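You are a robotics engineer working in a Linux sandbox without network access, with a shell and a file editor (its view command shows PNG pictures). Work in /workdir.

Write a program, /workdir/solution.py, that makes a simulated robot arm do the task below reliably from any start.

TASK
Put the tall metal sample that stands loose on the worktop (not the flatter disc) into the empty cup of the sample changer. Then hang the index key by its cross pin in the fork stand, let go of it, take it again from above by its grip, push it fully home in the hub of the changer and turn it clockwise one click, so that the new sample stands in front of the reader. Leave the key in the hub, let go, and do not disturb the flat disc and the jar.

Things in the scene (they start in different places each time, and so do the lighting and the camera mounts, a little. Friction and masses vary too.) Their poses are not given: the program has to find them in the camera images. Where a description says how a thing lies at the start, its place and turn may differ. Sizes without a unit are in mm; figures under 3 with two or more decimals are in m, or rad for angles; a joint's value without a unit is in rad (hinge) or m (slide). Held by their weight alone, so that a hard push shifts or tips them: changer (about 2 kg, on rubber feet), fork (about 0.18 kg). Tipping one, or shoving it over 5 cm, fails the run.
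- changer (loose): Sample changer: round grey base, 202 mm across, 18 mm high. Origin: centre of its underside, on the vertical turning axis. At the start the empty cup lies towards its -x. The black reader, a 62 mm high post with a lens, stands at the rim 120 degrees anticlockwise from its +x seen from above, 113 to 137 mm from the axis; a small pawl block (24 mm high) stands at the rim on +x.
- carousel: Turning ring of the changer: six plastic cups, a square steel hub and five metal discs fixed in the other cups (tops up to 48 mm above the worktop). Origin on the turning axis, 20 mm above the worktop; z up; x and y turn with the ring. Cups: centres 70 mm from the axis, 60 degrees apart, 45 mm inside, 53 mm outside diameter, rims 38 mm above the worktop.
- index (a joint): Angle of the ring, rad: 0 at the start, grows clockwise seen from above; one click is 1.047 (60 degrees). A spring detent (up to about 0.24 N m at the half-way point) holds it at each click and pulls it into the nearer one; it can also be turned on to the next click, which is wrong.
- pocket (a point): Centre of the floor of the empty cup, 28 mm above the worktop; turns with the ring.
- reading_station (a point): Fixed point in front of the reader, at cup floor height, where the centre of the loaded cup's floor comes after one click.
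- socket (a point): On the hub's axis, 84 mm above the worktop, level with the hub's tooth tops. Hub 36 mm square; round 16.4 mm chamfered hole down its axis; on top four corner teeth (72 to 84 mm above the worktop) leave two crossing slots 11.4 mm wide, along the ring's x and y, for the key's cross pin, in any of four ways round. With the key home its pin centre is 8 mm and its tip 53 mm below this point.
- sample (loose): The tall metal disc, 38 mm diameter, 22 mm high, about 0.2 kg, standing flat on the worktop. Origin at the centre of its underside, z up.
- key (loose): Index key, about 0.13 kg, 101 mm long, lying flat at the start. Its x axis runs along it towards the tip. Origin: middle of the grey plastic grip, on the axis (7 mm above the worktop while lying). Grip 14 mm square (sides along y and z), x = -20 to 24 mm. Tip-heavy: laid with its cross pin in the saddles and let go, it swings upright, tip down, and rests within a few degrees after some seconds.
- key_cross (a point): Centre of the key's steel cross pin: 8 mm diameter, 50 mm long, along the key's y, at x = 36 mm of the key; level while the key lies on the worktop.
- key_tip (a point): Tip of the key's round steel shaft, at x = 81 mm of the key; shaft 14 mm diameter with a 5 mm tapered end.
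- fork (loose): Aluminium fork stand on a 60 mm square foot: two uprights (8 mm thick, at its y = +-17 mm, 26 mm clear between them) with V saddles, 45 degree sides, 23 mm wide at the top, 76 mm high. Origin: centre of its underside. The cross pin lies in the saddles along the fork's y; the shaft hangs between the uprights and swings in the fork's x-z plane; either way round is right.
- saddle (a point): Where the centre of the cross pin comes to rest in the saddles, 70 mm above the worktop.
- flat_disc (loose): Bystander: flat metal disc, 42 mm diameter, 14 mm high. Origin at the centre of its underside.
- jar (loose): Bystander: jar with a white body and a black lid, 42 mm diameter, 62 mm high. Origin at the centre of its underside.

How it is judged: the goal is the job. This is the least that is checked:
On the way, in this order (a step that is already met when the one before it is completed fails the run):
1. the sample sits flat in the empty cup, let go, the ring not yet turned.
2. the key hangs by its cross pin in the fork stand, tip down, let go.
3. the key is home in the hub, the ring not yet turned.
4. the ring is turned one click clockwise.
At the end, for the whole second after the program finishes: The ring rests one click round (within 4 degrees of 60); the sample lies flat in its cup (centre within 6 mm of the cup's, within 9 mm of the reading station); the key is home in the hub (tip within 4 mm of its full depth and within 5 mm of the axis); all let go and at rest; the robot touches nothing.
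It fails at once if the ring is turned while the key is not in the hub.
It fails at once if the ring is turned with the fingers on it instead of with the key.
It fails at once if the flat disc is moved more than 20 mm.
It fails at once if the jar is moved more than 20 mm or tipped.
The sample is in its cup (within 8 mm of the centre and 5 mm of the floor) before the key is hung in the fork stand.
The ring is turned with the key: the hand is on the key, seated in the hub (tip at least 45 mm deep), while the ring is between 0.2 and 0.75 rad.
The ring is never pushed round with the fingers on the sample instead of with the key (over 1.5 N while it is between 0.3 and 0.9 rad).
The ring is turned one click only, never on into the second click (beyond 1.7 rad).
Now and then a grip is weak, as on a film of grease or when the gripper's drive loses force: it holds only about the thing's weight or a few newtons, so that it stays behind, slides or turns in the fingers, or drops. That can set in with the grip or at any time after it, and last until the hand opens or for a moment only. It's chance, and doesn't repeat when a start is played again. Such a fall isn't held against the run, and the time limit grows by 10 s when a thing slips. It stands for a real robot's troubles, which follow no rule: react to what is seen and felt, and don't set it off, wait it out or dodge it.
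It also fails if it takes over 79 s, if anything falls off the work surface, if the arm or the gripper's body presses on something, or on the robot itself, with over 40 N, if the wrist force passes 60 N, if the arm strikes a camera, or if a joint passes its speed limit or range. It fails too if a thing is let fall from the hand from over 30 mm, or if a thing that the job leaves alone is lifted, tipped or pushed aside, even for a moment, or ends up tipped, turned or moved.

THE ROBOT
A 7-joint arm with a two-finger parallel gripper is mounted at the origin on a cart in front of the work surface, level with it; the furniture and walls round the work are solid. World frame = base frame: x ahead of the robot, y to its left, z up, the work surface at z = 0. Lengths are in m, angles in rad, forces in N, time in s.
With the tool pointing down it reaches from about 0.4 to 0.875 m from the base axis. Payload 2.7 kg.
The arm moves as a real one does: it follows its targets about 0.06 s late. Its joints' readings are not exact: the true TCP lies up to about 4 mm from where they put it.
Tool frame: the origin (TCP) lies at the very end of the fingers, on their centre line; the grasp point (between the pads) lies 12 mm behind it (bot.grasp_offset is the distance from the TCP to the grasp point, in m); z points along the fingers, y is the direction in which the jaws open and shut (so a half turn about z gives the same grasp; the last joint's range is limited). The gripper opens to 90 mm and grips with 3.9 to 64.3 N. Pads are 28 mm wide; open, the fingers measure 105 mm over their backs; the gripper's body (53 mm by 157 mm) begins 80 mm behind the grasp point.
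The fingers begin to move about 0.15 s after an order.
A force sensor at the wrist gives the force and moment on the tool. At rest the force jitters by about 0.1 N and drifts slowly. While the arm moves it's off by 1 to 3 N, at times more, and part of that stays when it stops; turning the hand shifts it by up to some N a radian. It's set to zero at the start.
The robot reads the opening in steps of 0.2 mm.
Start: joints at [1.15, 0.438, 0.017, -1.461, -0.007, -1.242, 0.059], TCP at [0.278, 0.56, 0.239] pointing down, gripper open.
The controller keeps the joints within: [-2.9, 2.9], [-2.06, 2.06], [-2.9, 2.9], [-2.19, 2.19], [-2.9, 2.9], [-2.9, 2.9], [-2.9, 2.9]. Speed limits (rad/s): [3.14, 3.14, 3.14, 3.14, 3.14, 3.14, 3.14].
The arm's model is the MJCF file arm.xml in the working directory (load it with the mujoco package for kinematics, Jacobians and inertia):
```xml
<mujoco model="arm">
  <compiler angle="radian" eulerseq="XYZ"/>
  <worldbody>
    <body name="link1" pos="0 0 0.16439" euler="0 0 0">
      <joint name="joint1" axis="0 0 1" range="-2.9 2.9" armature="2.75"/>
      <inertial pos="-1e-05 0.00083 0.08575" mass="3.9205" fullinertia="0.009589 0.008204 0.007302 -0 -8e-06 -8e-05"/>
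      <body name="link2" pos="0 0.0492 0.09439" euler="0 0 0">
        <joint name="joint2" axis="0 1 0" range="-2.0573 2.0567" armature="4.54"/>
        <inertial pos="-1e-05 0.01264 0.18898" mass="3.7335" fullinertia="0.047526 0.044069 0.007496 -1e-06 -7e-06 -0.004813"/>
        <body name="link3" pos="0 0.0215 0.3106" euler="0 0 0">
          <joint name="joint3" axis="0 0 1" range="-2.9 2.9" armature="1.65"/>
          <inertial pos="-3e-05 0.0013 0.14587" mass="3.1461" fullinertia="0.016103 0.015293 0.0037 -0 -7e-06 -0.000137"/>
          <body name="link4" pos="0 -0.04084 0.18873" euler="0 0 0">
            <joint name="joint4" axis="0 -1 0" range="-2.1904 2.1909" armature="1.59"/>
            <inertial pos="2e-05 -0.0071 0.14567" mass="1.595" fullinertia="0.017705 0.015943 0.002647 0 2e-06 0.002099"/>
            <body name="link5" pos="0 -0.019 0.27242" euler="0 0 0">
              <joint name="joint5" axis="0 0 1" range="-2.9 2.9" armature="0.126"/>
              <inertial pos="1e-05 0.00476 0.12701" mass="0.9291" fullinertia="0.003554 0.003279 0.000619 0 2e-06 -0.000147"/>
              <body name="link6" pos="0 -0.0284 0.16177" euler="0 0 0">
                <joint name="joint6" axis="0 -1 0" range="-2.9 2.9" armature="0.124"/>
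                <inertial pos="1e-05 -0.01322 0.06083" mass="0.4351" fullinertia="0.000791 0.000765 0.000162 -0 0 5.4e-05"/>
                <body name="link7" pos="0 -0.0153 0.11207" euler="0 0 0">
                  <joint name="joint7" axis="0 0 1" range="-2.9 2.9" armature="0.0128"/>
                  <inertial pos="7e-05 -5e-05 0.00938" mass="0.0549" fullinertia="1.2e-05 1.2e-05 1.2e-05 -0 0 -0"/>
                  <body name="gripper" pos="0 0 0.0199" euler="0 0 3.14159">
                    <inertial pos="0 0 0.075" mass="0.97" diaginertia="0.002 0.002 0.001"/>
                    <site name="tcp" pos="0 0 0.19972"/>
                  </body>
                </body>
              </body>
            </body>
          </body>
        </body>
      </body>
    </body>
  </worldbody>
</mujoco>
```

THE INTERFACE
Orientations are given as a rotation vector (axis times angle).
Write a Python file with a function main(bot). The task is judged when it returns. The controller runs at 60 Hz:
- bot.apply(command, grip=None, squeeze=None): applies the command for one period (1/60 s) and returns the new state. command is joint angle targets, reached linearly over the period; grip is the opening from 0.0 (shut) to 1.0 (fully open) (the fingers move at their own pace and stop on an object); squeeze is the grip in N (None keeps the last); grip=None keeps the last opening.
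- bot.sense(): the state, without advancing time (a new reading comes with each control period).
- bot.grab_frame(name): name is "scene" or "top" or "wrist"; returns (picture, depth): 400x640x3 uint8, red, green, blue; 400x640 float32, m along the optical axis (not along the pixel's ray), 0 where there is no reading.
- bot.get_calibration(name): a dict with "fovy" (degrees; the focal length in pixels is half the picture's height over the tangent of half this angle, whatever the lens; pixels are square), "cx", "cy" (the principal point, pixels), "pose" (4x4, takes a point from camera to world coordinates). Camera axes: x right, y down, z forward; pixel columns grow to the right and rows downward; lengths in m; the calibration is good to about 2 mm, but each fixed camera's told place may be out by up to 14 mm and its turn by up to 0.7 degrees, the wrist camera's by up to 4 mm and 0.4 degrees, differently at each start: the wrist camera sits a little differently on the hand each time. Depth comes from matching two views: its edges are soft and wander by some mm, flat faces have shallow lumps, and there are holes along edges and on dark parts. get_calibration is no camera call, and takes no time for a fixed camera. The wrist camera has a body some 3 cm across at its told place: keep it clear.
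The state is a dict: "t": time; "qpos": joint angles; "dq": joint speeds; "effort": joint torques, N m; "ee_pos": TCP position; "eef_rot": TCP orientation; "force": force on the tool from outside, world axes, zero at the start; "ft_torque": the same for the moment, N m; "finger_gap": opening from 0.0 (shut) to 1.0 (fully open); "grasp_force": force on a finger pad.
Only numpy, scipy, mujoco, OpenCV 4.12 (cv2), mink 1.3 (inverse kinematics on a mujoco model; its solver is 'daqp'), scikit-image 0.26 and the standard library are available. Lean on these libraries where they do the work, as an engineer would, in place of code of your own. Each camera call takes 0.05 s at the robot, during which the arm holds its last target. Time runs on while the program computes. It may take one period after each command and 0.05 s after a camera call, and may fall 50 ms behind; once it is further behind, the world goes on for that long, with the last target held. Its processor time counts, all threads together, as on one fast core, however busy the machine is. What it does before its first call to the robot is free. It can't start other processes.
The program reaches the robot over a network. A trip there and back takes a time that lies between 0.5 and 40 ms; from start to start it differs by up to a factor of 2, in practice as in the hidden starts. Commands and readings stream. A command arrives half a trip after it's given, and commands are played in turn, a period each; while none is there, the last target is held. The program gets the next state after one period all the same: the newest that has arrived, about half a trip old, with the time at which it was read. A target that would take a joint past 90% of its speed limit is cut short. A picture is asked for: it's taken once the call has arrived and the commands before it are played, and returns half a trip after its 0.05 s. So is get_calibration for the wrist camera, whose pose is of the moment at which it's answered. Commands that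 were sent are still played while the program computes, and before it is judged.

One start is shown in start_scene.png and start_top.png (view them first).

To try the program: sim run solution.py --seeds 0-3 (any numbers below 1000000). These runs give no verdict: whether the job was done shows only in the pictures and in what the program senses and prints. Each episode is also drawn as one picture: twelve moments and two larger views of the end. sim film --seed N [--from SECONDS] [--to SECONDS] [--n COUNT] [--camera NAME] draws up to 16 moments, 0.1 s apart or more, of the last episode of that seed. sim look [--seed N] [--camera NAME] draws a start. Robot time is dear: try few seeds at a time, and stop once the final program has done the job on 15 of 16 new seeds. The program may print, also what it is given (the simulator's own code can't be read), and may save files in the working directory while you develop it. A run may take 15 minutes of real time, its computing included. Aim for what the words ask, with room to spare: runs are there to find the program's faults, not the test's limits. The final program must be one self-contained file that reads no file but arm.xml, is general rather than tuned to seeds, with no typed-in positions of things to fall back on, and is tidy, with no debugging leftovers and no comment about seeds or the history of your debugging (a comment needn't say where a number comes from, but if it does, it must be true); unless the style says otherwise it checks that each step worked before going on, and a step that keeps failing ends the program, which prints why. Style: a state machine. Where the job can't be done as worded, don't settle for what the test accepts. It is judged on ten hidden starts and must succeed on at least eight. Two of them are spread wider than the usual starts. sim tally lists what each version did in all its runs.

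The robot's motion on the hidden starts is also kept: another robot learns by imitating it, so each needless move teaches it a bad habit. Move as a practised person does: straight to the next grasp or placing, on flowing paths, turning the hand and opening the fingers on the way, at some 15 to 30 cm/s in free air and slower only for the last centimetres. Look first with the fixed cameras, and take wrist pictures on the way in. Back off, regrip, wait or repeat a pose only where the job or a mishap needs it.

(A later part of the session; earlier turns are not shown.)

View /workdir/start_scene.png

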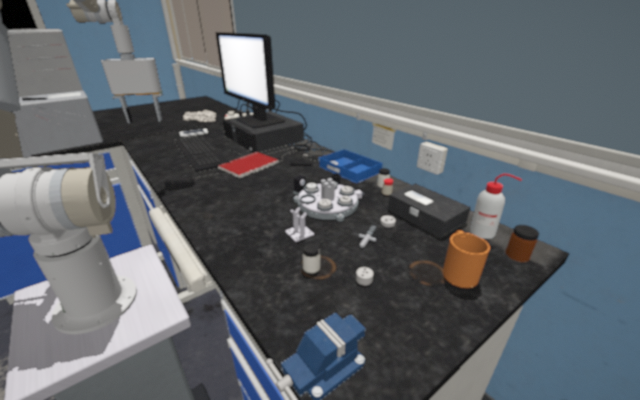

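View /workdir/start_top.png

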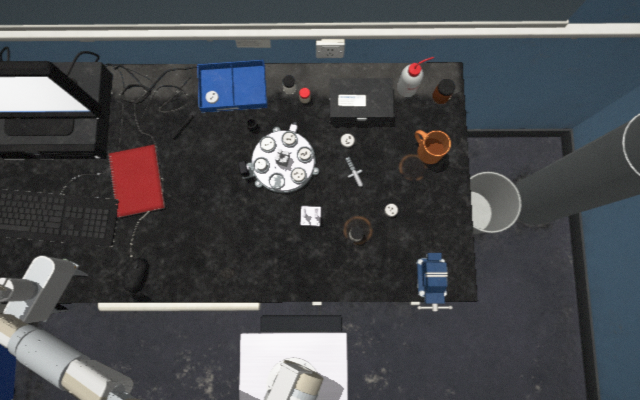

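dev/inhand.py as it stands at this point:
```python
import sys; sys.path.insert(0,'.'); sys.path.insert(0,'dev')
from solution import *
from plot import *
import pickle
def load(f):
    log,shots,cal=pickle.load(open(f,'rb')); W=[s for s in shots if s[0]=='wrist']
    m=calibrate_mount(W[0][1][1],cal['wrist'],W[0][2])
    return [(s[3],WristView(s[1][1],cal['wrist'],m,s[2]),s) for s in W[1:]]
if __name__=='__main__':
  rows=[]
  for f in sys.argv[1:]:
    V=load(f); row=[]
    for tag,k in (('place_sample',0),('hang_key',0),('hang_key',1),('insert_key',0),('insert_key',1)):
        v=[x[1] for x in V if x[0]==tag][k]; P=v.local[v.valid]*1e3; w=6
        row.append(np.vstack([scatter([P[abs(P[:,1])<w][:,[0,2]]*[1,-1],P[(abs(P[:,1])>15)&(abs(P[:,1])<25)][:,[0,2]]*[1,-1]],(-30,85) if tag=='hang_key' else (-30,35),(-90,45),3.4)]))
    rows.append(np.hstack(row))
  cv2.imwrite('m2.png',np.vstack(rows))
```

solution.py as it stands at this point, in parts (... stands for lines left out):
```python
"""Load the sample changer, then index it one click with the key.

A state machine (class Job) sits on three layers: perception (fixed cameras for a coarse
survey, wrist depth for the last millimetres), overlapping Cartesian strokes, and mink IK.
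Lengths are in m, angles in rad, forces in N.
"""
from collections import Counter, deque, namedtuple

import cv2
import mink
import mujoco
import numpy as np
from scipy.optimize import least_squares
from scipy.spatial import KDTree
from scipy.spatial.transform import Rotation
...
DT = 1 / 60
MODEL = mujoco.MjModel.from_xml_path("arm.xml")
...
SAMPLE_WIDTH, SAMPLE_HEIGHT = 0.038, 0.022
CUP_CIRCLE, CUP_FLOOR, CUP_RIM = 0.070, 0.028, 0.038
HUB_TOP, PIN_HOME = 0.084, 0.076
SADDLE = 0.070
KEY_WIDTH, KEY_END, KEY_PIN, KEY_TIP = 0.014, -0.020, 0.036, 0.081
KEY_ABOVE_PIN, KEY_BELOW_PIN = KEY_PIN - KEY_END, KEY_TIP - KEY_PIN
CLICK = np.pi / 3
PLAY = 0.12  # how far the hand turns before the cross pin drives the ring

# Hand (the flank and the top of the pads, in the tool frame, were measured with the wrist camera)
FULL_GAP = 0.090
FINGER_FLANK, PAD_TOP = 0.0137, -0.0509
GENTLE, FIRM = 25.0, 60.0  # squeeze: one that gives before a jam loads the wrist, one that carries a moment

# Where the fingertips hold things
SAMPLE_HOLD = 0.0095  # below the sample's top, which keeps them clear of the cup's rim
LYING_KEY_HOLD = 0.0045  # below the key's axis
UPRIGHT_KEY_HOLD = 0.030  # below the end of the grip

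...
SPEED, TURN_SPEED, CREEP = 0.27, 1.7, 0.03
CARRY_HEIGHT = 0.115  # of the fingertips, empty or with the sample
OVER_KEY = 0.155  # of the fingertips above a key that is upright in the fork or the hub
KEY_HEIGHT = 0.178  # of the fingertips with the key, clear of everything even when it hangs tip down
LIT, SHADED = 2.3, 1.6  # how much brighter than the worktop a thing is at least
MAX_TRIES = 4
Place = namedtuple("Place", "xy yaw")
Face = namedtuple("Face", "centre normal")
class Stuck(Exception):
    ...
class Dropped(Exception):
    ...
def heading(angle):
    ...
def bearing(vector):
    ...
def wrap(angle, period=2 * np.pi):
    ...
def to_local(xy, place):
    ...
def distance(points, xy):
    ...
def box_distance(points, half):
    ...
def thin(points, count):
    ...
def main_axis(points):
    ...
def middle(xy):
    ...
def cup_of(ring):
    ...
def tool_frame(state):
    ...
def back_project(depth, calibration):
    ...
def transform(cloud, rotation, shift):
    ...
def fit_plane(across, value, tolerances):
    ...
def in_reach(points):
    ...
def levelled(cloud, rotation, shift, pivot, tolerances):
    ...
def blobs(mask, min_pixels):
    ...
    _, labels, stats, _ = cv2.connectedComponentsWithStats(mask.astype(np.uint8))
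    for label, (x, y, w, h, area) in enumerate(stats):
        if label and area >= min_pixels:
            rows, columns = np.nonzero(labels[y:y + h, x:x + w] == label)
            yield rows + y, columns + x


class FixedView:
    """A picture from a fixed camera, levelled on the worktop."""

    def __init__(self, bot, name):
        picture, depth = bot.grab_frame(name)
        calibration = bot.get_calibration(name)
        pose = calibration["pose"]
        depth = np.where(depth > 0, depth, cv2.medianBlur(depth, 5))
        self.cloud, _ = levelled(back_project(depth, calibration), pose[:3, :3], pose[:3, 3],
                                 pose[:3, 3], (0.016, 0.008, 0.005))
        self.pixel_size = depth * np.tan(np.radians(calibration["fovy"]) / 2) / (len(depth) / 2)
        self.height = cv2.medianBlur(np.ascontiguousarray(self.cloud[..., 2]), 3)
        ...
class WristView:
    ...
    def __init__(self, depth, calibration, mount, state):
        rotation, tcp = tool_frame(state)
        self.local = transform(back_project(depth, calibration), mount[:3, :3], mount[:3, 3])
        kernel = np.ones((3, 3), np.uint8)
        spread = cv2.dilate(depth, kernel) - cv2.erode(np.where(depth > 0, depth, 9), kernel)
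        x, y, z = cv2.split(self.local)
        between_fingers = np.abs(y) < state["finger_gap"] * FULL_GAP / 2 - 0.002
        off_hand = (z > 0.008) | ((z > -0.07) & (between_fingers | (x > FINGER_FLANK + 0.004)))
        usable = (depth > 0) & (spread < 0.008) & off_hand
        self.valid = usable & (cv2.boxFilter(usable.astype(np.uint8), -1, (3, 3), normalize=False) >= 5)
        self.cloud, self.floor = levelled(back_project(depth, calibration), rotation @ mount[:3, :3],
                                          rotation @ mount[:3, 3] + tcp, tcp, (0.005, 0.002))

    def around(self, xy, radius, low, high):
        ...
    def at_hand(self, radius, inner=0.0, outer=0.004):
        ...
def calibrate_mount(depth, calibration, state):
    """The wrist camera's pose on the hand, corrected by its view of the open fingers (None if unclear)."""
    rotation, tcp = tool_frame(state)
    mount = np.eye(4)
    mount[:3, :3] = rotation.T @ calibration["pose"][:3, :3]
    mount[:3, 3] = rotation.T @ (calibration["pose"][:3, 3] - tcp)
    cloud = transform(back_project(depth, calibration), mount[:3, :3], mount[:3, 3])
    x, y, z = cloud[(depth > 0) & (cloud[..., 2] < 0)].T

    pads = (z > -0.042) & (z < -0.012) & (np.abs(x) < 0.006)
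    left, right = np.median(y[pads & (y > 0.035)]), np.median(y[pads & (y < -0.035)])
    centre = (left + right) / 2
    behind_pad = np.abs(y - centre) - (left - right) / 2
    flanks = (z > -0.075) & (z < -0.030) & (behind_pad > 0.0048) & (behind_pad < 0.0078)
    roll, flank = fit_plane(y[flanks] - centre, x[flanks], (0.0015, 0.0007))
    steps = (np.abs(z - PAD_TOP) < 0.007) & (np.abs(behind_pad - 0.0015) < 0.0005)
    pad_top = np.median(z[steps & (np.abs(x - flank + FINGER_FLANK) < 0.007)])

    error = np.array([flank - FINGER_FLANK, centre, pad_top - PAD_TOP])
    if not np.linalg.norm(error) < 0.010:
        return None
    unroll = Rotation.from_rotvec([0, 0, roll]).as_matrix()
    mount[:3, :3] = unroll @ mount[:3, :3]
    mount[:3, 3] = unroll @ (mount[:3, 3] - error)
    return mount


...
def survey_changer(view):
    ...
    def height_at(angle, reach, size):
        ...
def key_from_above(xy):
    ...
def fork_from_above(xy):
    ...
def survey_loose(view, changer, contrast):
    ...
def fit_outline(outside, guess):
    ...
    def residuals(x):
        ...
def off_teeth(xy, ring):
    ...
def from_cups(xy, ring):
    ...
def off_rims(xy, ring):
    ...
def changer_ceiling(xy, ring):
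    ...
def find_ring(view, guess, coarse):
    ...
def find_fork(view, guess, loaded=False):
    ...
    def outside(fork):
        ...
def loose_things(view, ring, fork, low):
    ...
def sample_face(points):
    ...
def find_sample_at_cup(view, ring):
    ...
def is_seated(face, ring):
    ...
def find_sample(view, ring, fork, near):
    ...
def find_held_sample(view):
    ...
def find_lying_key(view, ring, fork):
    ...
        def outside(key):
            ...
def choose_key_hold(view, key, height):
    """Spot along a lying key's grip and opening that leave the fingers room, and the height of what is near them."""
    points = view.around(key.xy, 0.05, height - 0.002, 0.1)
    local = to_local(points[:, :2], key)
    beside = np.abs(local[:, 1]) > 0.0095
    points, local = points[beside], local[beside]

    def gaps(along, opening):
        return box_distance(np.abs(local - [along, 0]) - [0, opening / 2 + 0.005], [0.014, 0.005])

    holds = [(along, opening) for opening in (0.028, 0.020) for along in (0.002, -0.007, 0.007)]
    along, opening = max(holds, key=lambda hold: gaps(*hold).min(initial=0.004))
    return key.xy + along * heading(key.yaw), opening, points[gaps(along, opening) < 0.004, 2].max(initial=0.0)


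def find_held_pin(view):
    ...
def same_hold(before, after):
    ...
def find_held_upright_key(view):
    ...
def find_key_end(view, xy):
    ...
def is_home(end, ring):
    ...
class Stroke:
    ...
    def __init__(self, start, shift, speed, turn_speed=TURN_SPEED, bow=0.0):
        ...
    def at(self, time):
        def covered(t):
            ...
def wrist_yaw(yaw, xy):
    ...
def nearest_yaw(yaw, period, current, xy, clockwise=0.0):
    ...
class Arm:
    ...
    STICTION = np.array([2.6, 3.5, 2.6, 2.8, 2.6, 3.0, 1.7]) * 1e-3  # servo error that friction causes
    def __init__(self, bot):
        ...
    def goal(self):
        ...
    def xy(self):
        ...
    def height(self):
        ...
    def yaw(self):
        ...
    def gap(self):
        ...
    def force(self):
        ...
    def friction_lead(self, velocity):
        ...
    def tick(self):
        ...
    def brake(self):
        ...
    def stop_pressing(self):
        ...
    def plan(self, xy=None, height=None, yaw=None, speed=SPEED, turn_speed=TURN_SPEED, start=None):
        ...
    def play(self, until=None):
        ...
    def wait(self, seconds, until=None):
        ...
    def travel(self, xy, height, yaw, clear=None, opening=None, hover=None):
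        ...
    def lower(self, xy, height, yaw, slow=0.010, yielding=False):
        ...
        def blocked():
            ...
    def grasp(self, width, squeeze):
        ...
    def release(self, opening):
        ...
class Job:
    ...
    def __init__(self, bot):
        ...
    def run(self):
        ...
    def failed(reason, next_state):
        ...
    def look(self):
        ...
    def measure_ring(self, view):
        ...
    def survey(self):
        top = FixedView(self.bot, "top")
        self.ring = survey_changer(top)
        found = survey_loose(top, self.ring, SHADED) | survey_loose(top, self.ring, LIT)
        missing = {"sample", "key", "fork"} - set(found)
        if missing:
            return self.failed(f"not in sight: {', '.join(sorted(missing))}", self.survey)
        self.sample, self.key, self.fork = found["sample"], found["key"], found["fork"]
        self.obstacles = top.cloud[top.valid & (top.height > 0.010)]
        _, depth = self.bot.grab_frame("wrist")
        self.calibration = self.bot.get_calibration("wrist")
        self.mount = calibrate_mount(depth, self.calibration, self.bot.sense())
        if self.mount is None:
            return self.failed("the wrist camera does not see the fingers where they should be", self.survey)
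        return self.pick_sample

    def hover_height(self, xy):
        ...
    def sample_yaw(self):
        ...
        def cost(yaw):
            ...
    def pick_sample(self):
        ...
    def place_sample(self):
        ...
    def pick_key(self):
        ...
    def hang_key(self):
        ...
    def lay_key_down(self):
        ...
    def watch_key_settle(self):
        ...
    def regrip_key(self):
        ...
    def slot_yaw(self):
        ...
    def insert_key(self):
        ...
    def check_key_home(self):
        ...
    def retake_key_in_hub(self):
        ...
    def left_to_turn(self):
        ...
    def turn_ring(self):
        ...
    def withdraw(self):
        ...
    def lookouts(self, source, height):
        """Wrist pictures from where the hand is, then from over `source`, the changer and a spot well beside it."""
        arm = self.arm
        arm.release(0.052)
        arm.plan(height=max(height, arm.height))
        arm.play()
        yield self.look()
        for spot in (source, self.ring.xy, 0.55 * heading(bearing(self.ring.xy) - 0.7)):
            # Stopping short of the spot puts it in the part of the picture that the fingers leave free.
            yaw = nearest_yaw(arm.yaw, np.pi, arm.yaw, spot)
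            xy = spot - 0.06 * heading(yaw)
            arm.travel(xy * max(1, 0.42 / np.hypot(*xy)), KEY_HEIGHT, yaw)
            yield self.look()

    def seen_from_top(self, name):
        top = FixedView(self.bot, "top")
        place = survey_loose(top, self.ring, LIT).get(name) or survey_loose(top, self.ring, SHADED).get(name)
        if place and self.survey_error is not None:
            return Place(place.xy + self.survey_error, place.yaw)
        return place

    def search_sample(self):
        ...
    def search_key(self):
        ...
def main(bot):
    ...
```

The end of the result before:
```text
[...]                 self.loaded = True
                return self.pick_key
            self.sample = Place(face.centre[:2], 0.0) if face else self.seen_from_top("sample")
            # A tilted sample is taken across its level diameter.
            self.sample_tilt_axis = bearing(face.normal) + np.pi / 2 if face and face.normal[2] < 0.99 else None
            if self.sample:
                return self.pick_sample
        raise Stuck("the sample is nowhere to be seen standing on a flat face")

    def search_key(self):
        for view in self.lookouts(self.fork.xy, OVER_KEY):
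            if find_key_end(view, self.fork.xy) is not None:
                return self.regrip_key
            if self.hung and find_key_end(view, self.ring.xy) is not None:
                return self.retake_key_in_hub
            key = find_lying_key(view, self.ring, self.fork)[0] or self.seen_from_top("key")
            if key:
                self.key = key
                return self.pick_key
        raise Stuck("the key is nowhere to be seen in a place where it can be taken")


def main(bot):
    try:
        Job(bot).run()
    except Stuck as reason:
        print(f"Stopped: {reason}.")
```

```bash
cd /workdir; python - <<'E'
s=open('solution.py').read()
def rep(a,b):
    global s
    assert a in s,a; s=s.replace(a,b)
rep("view.around(key.xy, 0.05, height - 0.002, 0.1)","view.around(key.xy, 0.05, max(height - 0.002, 0.009), 0.1)")
rep("(0.002, -0.007, 0.007)","(0.002, -0.007, 0.006)")
rep('''        arm.release(0.052)
        arm.plan(height=max(height, arm.height))
        arm.play()
''','''        arm.plan(height=max(height, arm.height))
        arm.play(until=lambda: arm.pose[2] - arm.floor > 0.1)
        arm.release(0.052)
        arm.play()
''')
rep("(fixed cameras for a coarse","(the top camera for a coarse")
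rep('''class FixedView:
    """A picture from a fixed camera, levelled on the worktop."""

    def __init__(self, bot, name):
        picture, depth = bot.grab_frame(name)
        calibration = bot.get_calibration(name)''','''class TopView:
    """A picture from the top camera, levelled on the worktop."""

    def __init__(self, bot):
        picture, depth = bot.grab_frame("top")
        calibration = bot.get_calibration("top")''')
rep('FixedView(self.bot, "top")','TopView(self.bot)')
rep("squeeze: one that gives before a jam loads the wrist, one that carries a moment","squeeze where the held thing may jam, and where the grip must carry a moment")
rep("        rotation, tcp = tool_frame(state)\n        self.local = transform(back_project(depth, calibration),","        rotation, tcp = tool_frame(state)\n        seen = back_project(depth, calibration)\n        self.local = transform(seen,")
rep('''levelled(back_project(depth, calibration), rotation @ mount[:3, :3],
                                          rotation @ mount[:3, 3] + tcp, tcp, (0.005, 0.002))''','''levelled(seen, rotation @ mount[:3, :3], rotation @ mount[:3, 3] + tcp,
                                          tcp, (0.005, 0.002))''')
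open('solution.py','w').write(s)
E
md5sum solution.py; sim run solution.py --seeds 100-105 | tee dev/final1.txt | grep -vE '^ +[0-9.]+ s  |printed'
```

```text
6e6d710e2ad3905e756aaf263c7c4b01  solution.py
seed 100: ran (27.67 s, 0.06 s of it while the program computed)
  peaks (forces smoothed over 0.04 s; joint_speed as a share of its limit): {'wrist_N': 6.11, 'joint_speed': 0.56}
    Done: the ring has turned 59.2 degrees.
seed 101: ran (26.62 s, 0.06 s of it while the program computed)
  peaks (forces smoothed over 0.04 s; joint_speed as a share of its limit): {'wrist_N': 9.01, 'joint_speed': 0.55}
    Done: the ring has turned 62.2 degrees.
seed 102: ran (27.23 s, 0.06 s of it while the program computed)
  peaks (forces smoothed over 0.04 s; joint_speed as a share of its limit): {'wrist_N': 9.95, 'joint_speed': 0.6}
    Done: the ring has turned 62.6 degrees.
seed 103: ran (30.1 s, 0.07 s of it while the program computed)
  peaks (forces smoothed over 0.04 s; joint_speed as a share of its limit): {'wrist_N': 12.99, 'joint_speed': 0.66}
             the ring is not at its click
    Done: the ring has turned 61.3 degrees.
seed 104: ran (29.49 s, 0.05 s of it while the program computed)
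  peaks (forces smoothed over 0.04 s; joint_speed as a share of its limit): {'wrist_N': 8.13, 'joint_speed': 0.54}
             cannot make out the fork
    Done: the ring has turned 62.6 degrees.
seed 105: ran (18.9 s, 0.05 s of it while the program computed)
  peaks (forces smoothed over 0.04 s; joint_speed as a share of its limit): {'wrist_N': 3.73, 'joint_speed': 0.46}
             cannot make out the fork
             cannot make out the fork
             cannot make out the fork
             cannot make out the fork
    Stopped: the step hang_key keeps failing.
seed 100 drawn, picture: /workdir/pics/film_44_100.png
seed 101 drawn, picture: /workdir/pics/film_44_101.png
seed 102 drawn, picture: /workdir/pics/film_44_102.png
seed 103 drawn, picture: /workdir/pics/film_44_103.png
seed 104 drawn, picture: /workdir/pics/film_44_104.png
seed 105 drawn, picture: /workdir/pics/film_44_105.png
6 run
```

```bash
cd /workdir; mv data/r_* data/old/; sim run dev/rec.py --seeds 103,105 | grep -vE '^ +[0-9.]+ s  |printed'; cat > dev/forks.py <<'E'
import sys,glob; sys.path.insert(0,'/workdir'); sys.path.insert(0,'/workdir/dev')
from inhand import *
r=[]
for f in sorted(glob.glob('data/r_*')):
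    tag,v,s=[x for x in load(f) if x[0]=='hang_key'][0]; R,t=tool_frame(s[2]); g=Place(t[:2]+.036*R[:2,0],0)
    p=v.around(g.xy,.05,.066,.079); print(len(p),find_fork(v,g))
    z=cv2.applyColorMap(np.clip((v.cloud[...,2]+.005)/.1*255,0,255).astype(np.uint8),cv2.COLORMAP_TURBO); z[~v.valid]=0
    r.append(np.hstack([cv2.resize(np.hstack([s[1][0][110:270,240:400,::-1],z[110:270,240:400]]),None,fx=3,fy=3,interpolation=0),scatter([(p[:,:2]-g.xy)@R[:2,:2]*1e3],(-40,40),(-40,40),6)]))
cv2.imwrite('m.png',np.vstack(r))
E
python dev/forks.py
```

View /workdir/m.png

```text
seed 103: ran (31.98 s, 0.05 s of it while the program computed)
  peaks (forces smoothed over 0.04 s; joint_speed as a share of its limit): {'wrist_N': 11.49, 'joint_speed': 0.66}
             the key turned in the fingers
    Done: the ring has turned 62.3 degrees.
    saved data/r_915205.pkl
seed 105: ran (18.95 s, 0.1 s of it while the program computed)
  peaks (forces smoothed over 0.04 s; joint_speed as a share of its limit): {'wrist_N': 3.73, 'joint_speed': 0.46}
             cannot make out the fork
             cannot make out the fork
             cannot make out the fork
             cannot make out the fork
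    Stopped: the step hang_key keeps failing.
    saved data/r_913736.pkl
seed 103 drawn, picture: /workdir/pics/film_46_103.png
seed 105 drawn, picture: /workdir/pics/film_46_105.png
2 run
148 None
509 Place(xy=array([ 0.43969053, -0.02436124]), yaw=np.float64(3.3079799343524052))
```

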